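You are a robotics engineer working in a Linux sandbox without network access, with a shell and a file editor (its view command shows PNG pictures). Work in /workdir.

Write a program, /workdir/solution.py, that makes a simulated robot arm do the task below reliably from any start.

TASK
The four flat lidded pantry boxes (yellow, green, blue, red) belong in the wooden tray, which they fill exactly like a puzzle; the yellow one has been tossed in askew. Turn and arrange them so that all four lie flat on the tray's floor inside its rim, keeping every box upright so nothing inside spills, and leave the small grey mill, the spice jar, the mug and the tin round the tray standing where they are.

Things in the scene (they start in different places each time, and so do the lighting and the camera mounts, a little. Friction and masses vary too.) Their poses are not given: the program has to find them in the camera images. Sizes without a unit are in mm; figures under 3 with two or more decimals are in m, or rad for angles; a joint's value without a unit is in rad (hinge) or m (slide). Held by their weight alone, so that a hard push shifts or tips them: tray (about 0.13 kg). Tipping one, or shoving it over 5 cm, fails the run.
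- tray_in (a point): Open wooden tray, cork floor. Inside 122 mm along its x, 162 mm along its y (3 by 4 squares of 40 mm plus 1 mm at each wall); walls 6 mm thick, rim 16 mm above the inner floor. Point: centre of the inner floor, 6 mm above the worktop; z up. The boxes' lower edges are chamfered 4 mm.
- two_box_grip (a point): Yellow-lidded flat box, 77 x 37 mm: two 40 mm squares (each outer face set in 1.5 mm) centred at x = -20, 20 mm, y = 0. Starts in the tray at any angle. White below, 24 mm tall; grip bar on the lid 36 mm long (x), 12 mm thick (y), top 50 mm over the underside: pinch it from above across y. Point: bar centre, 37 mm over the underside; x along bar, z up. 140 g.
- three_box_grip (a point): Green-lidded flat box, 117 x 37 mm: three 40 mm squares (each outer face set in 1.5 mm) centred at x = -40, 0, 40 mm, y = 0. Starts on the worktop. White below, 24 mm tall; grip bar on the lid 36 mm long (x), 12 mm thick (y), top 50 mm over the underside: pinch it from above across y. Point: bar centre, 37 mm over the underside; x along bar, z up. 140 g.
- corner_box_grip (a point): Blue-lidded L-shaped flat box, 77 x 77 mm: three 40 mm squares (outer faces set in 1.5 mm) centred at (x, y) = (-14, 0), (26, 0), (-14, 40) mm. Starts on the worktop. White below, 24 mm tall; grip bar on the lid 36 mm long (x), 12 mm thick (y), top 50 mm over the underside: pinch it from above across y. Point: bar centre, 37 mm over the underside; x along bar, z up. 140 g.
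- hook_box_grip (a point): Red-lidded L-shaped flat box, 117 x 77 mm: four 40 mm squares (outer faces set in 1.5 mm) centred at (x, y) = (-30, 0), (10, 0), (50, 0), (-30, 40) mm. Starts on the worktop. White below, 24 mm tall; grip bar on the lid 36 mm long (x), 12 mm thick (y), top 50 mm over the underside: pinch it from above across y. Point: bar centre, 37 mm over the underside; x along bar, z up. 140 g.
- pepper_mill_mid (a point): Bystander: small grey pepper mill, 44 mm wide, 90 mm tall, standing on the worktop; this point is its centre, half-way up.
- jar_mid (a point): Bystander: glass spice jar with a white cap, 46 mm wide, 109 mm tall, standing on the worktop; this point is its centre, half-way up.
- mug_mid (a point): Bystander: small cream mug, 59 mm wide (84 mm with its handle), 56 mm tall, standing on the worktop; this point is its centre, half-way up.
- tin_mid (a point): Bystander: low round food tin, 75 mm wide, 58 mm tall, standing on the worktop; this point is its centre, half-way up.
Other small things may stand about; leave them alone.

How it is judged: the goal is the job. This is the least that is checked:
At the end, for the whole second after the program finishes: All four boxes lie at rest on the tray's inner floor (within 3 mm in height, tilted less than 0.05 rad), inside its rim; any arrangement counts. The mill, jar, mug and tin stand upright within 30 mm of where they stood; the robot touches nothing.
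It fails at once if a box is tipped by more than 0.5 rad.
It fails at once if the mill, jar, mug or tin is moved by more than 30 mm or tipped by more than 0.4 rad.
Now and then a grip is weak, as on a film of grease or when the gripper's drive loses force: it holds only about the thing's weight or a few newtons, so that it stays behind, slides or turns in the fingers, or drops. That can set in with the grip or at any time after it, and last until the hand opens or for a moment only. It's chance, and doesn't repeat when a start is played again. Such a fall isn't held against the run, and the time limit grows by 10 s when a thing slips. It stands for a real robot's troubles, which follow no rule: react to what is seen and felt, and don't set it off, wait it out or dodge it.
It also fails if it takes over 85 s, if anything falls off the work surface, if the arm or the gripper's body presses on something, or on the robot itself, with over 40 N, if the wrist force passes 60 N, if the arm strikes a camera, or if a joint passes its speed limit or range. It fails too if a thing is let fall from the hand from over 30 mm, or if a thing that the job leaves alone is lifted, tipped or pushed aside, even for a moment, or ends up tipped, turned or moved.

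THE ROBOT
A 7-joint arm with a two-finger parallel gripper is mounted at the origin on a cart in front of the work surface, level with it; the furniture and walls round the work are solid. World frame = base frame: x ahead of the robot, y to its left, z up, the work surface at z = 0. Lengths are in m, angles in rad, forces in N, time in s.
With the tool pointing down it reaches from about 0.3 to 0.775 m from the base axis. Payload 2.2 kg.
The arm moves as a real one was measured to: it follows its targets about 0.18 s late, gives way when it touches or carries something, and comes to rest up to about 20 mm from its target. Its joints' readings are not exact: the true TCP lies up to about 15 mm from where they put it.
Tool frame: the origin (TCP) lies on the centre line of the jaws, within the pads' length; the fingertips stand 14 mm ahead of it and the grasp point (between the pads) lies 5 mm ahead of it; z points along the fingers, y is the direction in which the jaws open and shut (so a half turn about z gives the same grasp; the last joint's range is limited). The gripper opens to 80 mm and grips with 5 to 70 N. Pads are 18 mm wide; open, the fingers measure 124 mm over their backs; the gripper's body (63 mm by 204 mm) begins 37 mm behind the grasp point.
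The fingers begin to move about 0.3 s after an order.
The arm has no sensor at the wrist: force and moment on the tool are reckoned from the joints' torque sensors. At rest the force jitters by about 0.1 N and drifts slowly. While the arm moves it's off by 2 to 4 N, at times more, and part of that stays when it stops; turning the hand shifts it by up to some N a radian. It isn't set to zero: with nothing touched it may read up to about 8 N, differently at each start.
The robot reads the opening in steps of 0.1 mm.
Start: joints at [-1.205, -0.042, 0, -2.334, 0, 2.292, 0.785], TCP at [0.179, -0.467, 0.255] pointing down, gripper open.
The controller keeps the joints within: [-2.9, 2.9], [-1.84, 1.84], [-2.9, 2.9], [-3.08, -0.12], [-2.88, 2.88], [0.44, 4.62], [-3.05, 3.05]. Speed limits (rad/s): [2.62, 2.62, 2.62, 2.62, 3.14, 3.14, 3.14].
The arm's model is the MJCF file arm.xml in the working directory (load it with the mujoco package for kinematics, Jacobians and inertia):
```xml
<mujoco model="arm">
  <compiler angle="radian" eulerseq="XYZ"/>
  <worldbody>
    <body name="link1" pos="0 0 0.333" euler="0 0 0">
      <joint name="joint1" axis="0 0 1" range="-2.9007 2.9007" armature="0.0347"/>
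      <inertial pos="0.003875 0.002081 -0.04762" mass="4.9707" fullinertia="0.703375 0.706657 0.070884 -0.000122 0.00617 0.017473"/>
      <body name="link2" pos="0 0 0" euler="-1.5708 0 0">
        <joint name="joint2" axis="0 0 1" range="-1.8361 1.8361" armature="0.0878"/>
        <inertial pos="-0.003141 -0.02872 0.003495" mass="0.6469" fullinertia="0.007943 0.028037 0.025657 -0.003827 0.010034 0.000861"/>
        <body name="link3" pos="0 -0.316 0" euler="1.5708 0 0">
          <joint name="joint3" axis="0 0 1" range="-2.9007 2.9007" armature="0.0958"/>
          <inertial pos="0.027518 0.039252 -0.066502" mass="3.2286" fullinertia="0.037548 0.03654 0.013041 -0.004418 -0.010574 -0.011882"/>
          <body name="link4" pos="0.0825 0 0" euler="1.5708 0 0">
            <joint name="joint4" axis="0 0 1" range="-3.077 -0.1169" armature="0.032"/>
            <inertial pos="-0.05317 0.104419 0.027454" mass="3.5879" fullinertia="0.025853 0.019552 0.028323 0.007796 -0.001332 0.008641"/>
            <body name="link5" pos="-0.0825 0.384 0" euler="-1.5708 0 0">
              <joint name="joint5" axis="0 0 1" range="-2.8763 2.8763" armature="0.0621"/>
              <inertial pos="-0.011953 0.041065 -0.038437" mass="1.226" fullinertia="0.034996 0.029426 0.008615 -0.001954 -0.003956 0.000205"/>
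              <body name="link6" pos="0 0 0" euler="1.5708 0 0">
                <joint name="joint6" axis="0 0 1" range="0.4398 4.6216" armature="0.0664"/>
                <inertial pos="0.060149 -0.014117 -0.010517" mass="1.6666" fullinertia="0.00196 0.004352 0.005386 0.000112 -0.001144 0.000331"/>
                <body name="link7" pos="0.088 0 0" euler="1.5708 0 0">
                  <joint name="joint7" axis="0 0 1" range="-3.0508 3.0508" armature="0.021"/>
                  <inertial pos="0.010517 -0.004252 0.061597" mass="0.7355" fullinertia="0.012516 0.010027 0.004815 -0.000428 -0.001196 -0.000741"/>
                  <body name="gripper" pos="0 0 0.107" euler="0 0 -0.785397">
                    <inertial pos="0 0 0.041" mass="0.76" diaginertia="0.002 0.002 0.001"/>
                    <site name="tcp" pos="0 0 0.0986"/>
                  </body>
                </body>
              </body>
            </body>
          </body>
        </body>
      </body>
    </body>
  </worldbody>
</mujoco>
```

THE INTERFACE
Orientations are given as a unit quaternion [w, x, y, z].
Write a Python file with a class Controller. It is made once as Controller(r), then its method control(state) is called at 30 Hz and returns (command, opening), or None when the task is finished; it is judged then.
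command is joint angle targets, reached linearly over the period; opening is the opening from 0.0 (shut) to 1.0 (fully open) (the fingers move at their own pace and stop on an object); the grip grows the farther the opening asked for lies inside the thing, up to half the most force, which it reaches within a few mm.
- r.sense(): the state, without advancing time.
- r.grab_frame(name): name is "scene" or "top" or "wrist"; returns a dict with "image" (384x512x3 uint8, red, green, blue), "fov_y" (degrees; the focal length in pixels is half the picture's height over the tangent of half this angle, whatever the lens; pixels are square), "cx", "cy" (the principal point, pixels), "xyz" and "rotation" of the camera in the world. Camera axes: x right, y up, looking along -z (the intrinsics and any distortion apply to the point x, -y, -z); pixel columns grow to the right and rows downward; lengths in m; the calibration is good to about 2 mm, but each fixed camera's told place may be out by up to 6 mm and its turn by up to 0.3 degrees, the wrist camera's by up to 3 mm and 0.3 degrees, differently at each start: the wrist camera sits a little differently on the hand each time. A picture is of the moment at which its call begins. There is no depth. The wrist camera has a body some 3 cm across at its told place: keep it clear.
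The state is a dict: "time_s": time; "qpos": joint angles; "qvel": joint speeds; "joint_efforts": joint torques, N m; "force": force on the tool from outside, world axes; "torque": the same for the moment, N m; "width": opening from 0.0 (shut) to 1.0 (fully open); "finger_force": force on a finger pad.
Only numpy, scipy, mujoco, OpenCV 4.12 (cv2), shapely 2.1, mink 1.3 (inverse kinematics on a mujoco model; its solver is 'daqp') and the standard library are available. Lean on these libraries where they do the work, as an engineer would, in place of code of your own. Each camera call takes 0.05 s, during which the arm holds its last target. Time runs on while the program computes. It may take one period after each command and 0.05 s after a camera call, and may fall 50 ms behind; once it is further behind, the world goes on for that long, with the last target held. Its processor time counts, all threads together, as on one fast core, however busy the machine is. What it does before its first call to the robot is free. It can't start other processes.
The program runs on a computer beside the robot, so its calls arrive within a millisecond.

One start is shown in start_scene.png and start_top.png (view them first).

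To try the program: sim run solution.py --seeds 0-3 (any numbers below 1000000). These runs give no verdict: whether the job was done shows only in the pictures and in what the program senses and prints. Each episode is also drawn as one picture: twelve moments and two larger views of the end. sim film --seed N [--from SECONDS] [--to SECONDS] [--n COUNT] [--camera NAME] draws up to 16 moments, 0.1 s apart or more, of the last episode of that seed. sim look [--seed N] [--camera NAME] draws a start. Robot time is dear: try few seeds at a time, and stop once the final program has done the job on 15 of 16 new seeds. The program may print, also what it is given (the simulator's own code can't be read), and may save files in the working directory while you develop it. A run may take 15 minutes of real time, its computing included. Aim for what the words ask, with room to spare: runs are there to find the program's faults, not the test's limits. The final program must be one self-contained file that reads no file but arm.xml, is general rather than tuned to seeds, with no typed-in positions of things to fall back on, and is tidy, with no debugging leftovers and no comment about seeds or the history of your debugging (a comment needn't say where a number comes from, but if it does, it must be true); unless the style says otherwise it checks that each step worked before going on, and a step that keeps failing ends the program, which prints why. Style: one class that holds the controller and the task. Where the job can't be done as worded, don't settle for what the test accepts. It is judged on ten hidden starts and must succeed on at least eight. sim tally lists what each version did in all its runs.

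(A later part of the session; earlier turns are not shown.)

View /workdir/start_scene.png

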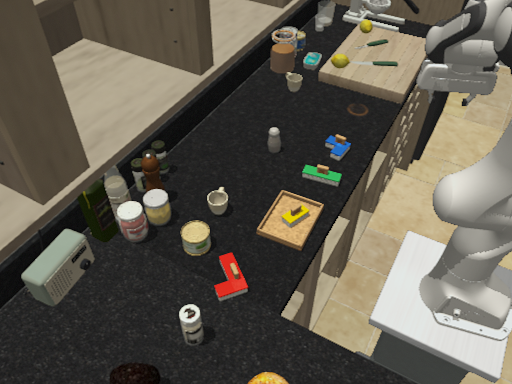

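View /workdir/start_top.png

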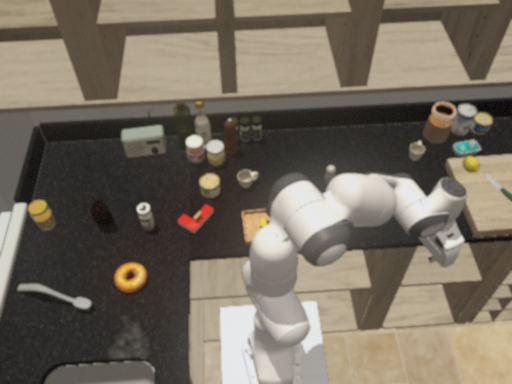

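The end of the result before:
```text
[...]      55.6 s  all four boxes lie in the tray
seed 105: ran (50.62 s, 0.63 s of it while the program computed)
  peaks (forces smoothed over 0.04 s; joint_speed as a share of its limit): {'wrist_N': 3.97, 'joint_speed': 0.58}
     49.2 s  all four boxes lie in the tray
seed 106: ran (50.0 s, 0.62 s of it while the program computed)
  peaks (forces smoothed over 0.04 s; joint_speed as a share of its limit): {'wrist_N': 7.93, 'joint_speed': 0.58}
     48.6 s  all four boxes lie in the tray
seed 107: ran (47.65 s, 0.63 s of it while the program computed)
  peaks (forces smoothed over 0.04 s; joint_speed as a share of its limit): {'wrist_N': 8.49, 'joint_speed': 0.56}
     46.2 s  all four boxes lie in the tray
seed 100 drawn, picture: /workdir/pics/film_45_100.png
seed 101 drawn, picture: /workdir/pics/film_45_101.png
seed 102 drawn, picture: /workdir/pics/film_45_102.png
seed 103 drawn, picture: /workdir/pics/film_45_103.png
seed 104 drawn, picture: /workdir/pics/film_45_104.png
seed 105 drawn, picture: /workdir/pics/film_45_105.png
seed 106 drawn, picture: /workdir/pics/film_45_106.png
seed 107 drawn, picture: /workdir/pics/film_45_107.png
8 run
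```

```bash
cd /workdir; sim run solution.py --seeds 108-115 | tee fin2.txt | grep -v -e 'in place: ' -e printed -e drawn; python - <<'E'
import cv2,re,numpy as np
P=re.findall(r'seed (\d+) drawn, picture: (\S+)',open('fin1.txt').read()+open('fin2.txt').read())
A=[];B=[]
for s,p in P:
    im=cv2.imread(p);a=cv2.resize(im[675:1125,:600],(400,300),interpolation=cv2.INTER_AREA);cv2.putText(a,s,(340,20),0,.6,(0,255,0),2);A.append(a)
    f,l=[cv2.cvtColor(x,cv2.COLOR_BGR2GRAY) for x in (im[:225,:300],im[450:675,900:])]
    b=cv2.resize(np.dstack([l,l,f])[50:215,50:250],None,fx=2,fy=2,interpolation=cv2.INTER_CUBIC);cv2.putText(b,s,(5,20),0,.6,(0,255,0),2);B.append(b)
for n,X in (('m.png',A),('m2.png',B)): cv2.imwrite(n,np.vstack([np.hstack(X[k:k+4]) for k in range(0,len(X),4)]))
E
sim tally | tail -8
```

View /workdir/m.png

View /workdir/m2.png

```text
seed 108: ran (51.17 s, 0.67 s of it while the program computed)
  peaks (forces smoothed over 0.04 s; joint_speed as a share of its limit): {'wrist_N': 8.18, 'joint_speed': 0.6}
     49.8 s  all four boxes lie in the tray
seed 109: ran (57.23 s, 0.62 s of it while the program computed)
  peaks (forces smoothed over 0.04 s; joint_speed as a share of its limit): {'wrist_N': 6.65, 'joint_speed': 0.59}
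     19.1 s  the blue box is not held firmly; gripping again
     55.8 s  all four boxes lie in the tray
seed 110: ran (54.6 s, 0.63 s of it while the program computed)
  peaks (forces smoothed over 0.04 s; joint_speed as a share of its limit): {'wrist_N': 8.06, 'joint_speed': 0.58}
     30.6 s  the green box is not held firmly; gripping again
     53.2 s  all four boxes lie in the tray
seed 111: ran (49.93 s, 0.67 s of it while the program computed)
  peaks (forces smoothed over 0.04 s; joint_speed as a share of its limit): {'wrist_N': 7.28, 'joint_speed': 0.55}
     48.5 s  all four boxes lie in the tray
seed 112: ran (54.95 s, 0.63 s of it while the program computed)
  peaks (forces smoothed over 0.04 s; joint_speed as a share of its limit): {'wrist_N': 7.08, 'joint_speed': 0.6}
     18.8 s  the red box is not held firmly; gripping again
     53.5 s  all four boxes lie in the tray
seed 113: ran (49.58 s, 0.64 s of it while the program computed)
  peaks (forces smoothed over 0.04 s; joint_speed as a share of its limit): {'wrist_N': 9.09, 'joint_speed': 0.57}
     48.2 s  all four boxes lie in the tray
seed 114: ran (54.7 s, 0.6 s of it while the program computed)
  peaks (forces smoothed over 0.04 s; joint_speed as a share of its limit): {'wrist_N': 8.91, 'joint_speed': 0.59}
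     53.3 s  all four boxes lie in the tray
seed 115: ran (53.68 s, 0.64 s of it while the program computed)
  peaks (forces smoothed over 0.04 s; joint_speed as a share of its limit): {'wrist_N': 9.34, 'joint_speed': 0.59}
     52.3 s  all four boxes lie in the tray
8 run
version 4, dev.py: 4 runs, on seeds 4-7; peak wrist force 60 N, highest fall 0 mm, largest shift of a thing to be left alone 0 mm
version 5, dev.py: 2 runs, on seeds 4-5; peak wrist force 6 N, highest fall 0 mm, largest shift of a thing to be left alone 0 mm
version 6, dev.py: 4 runs, on seeds 4-7; peak wrist force 7 N, highest fall 0 mm, largest shift of a thing to be left alone 0 mm
version 7, dev.py: 8 runs, on seeds 8-15; peak wrist force 19 N, highest fall 0 mm, largest shift of a thing to be left alone 0 mm
version 8, dev.py: 5 runs, on seeds 9-10,13-15; peak wrist force 15 N, highest fall 0 mm, largest shift of a thing to be left alone 0 mm
version 9, dev.py: 6 runs, on seeds 9,15-19; peak wrist force 21 N, highest fall 0 mm, largest shift of a thing to be left alone 0 mm
version 10, dev.py: 4 runs, on seeds 20-23; peak wrist force 11 N, highest fall 85 mm, largest shift of a thing to be left alone 0 mm
version 11, solution.py as it stands: 16 runs, on seeds 100-115; peak wrist force 9 N, highest fall 0 mm, largest shift of a thing to be left alone 0 mm
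```

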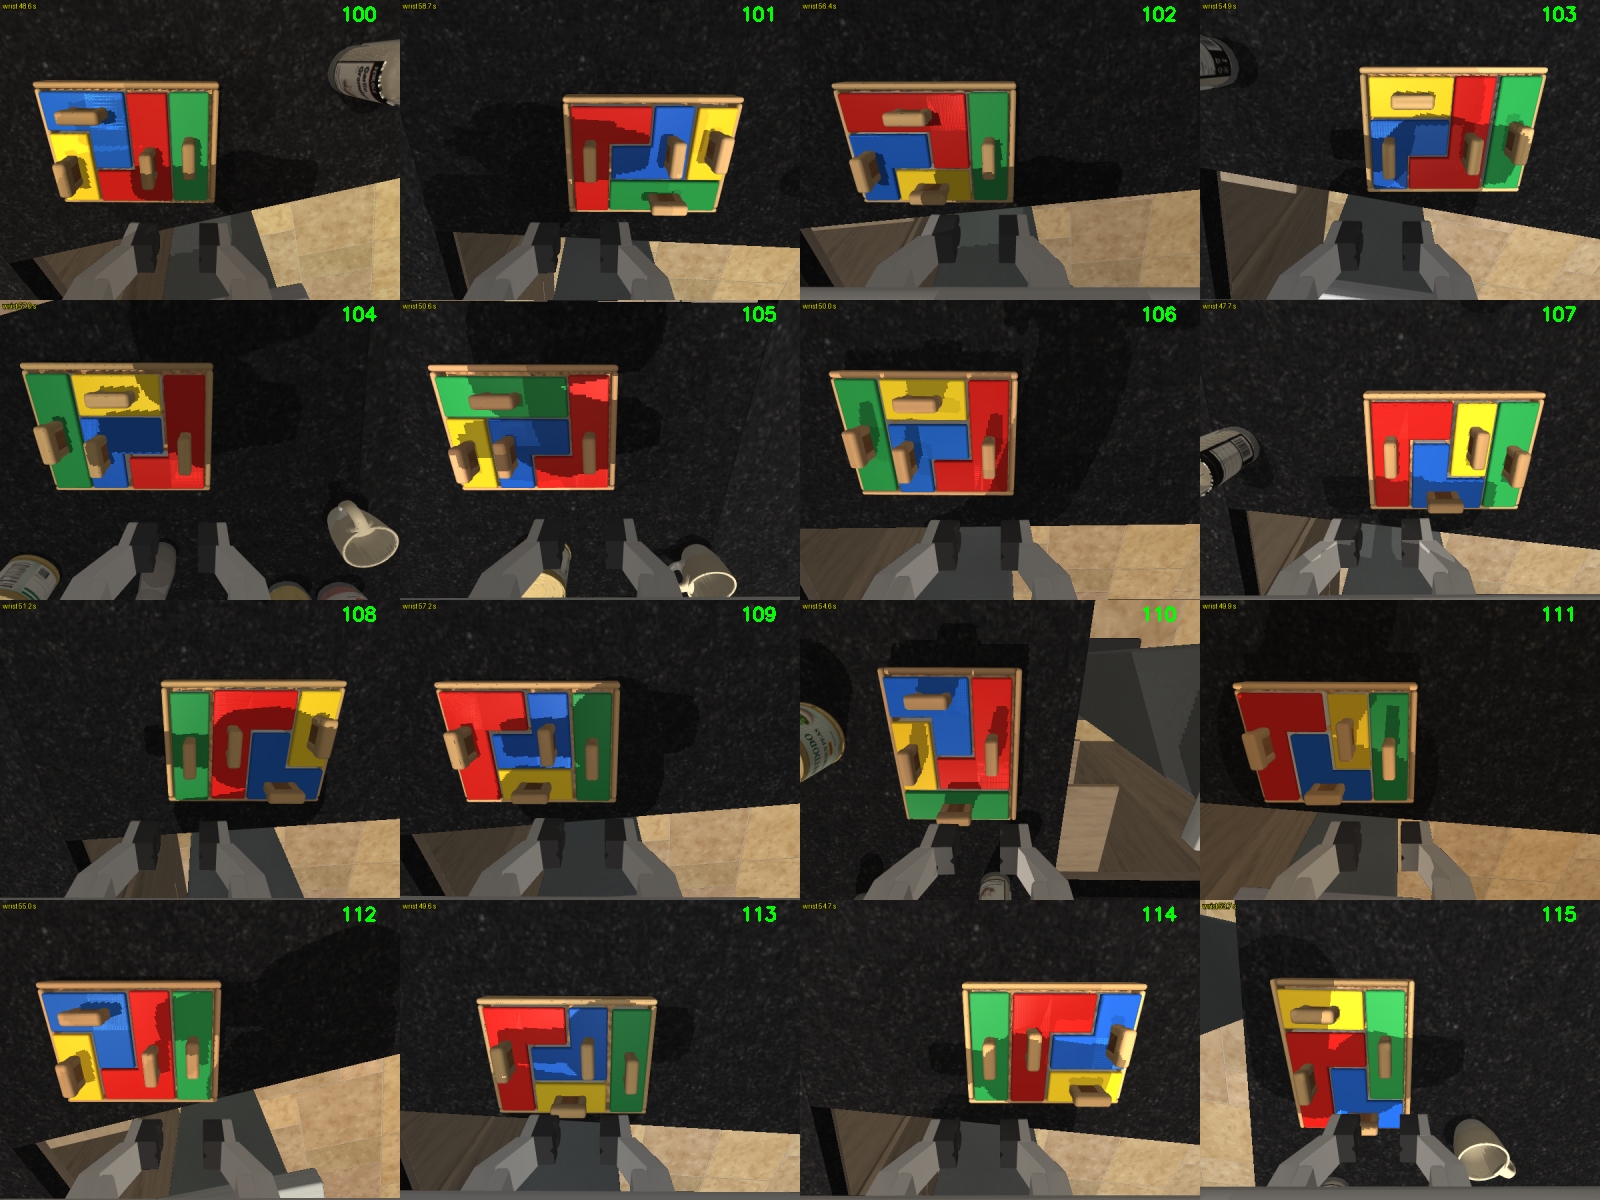

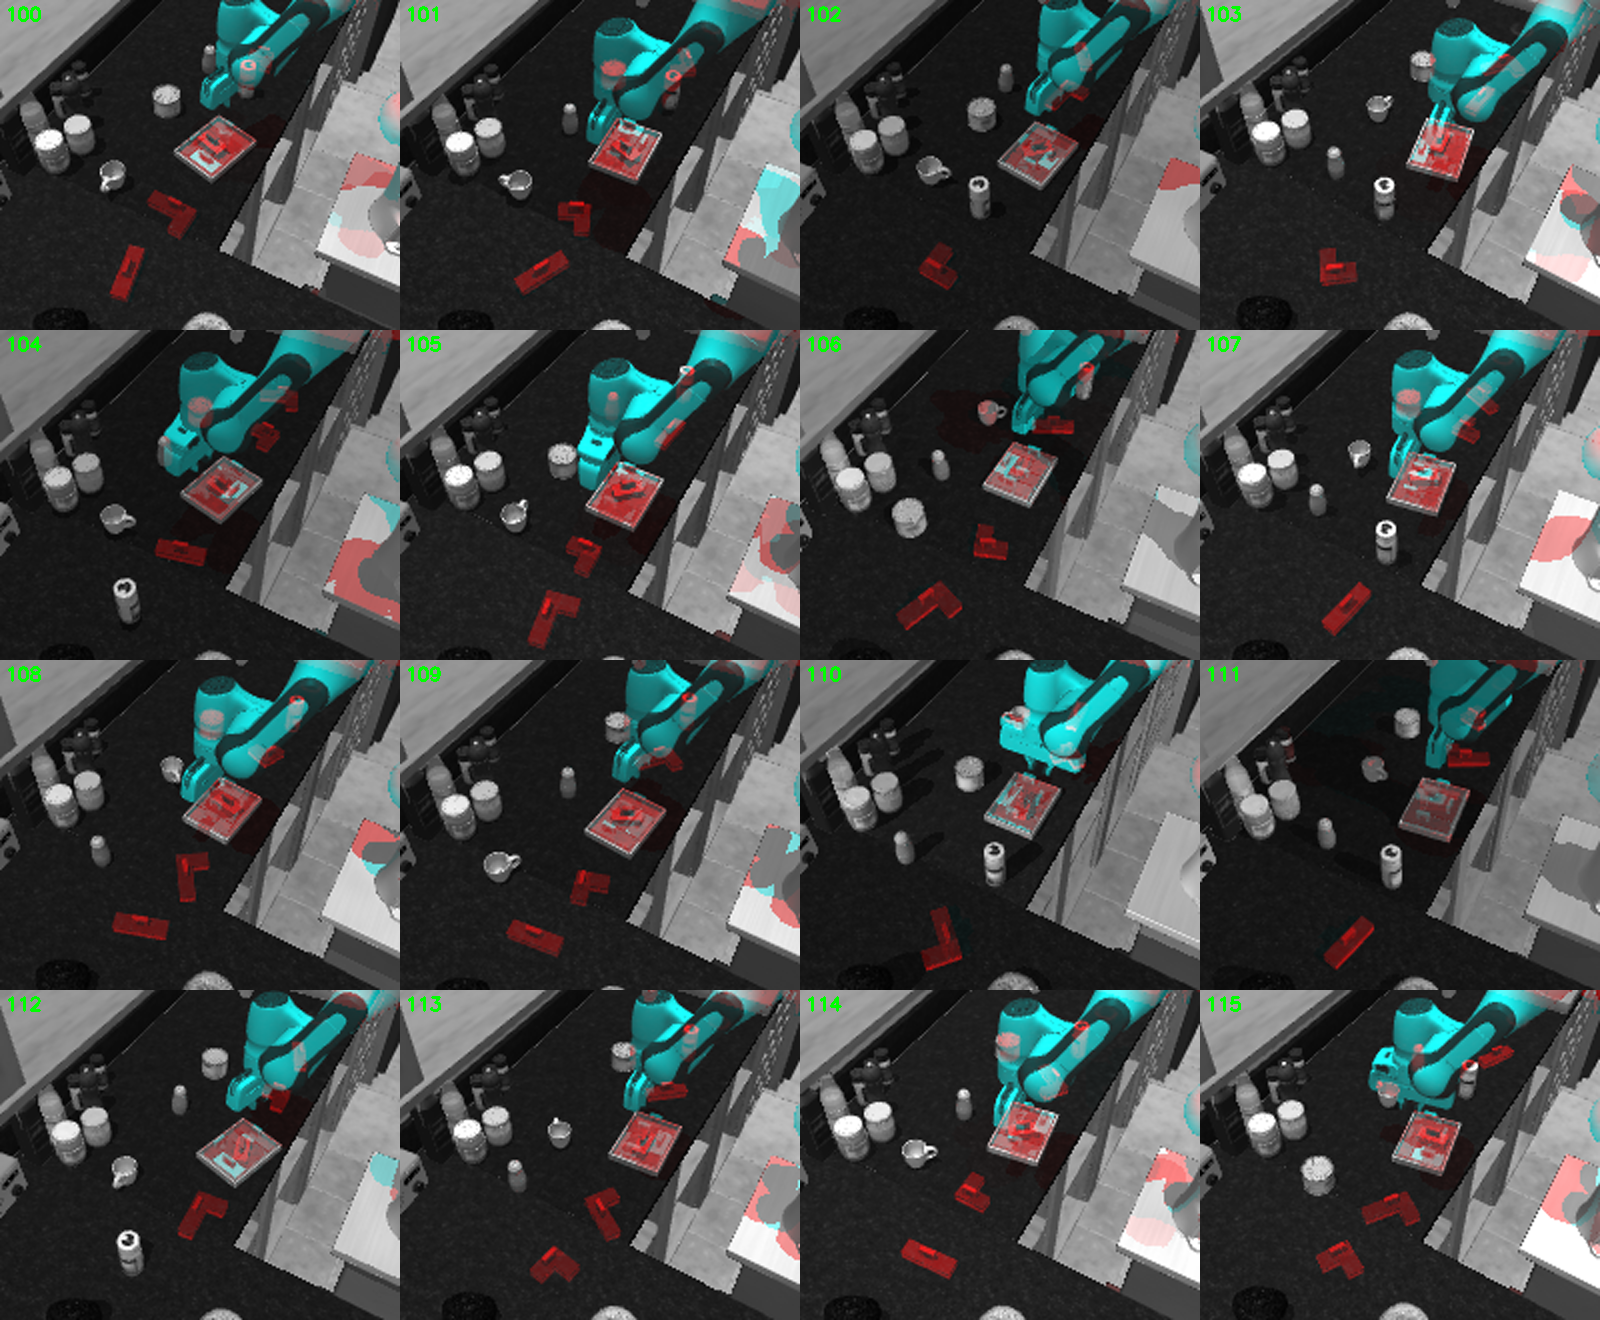

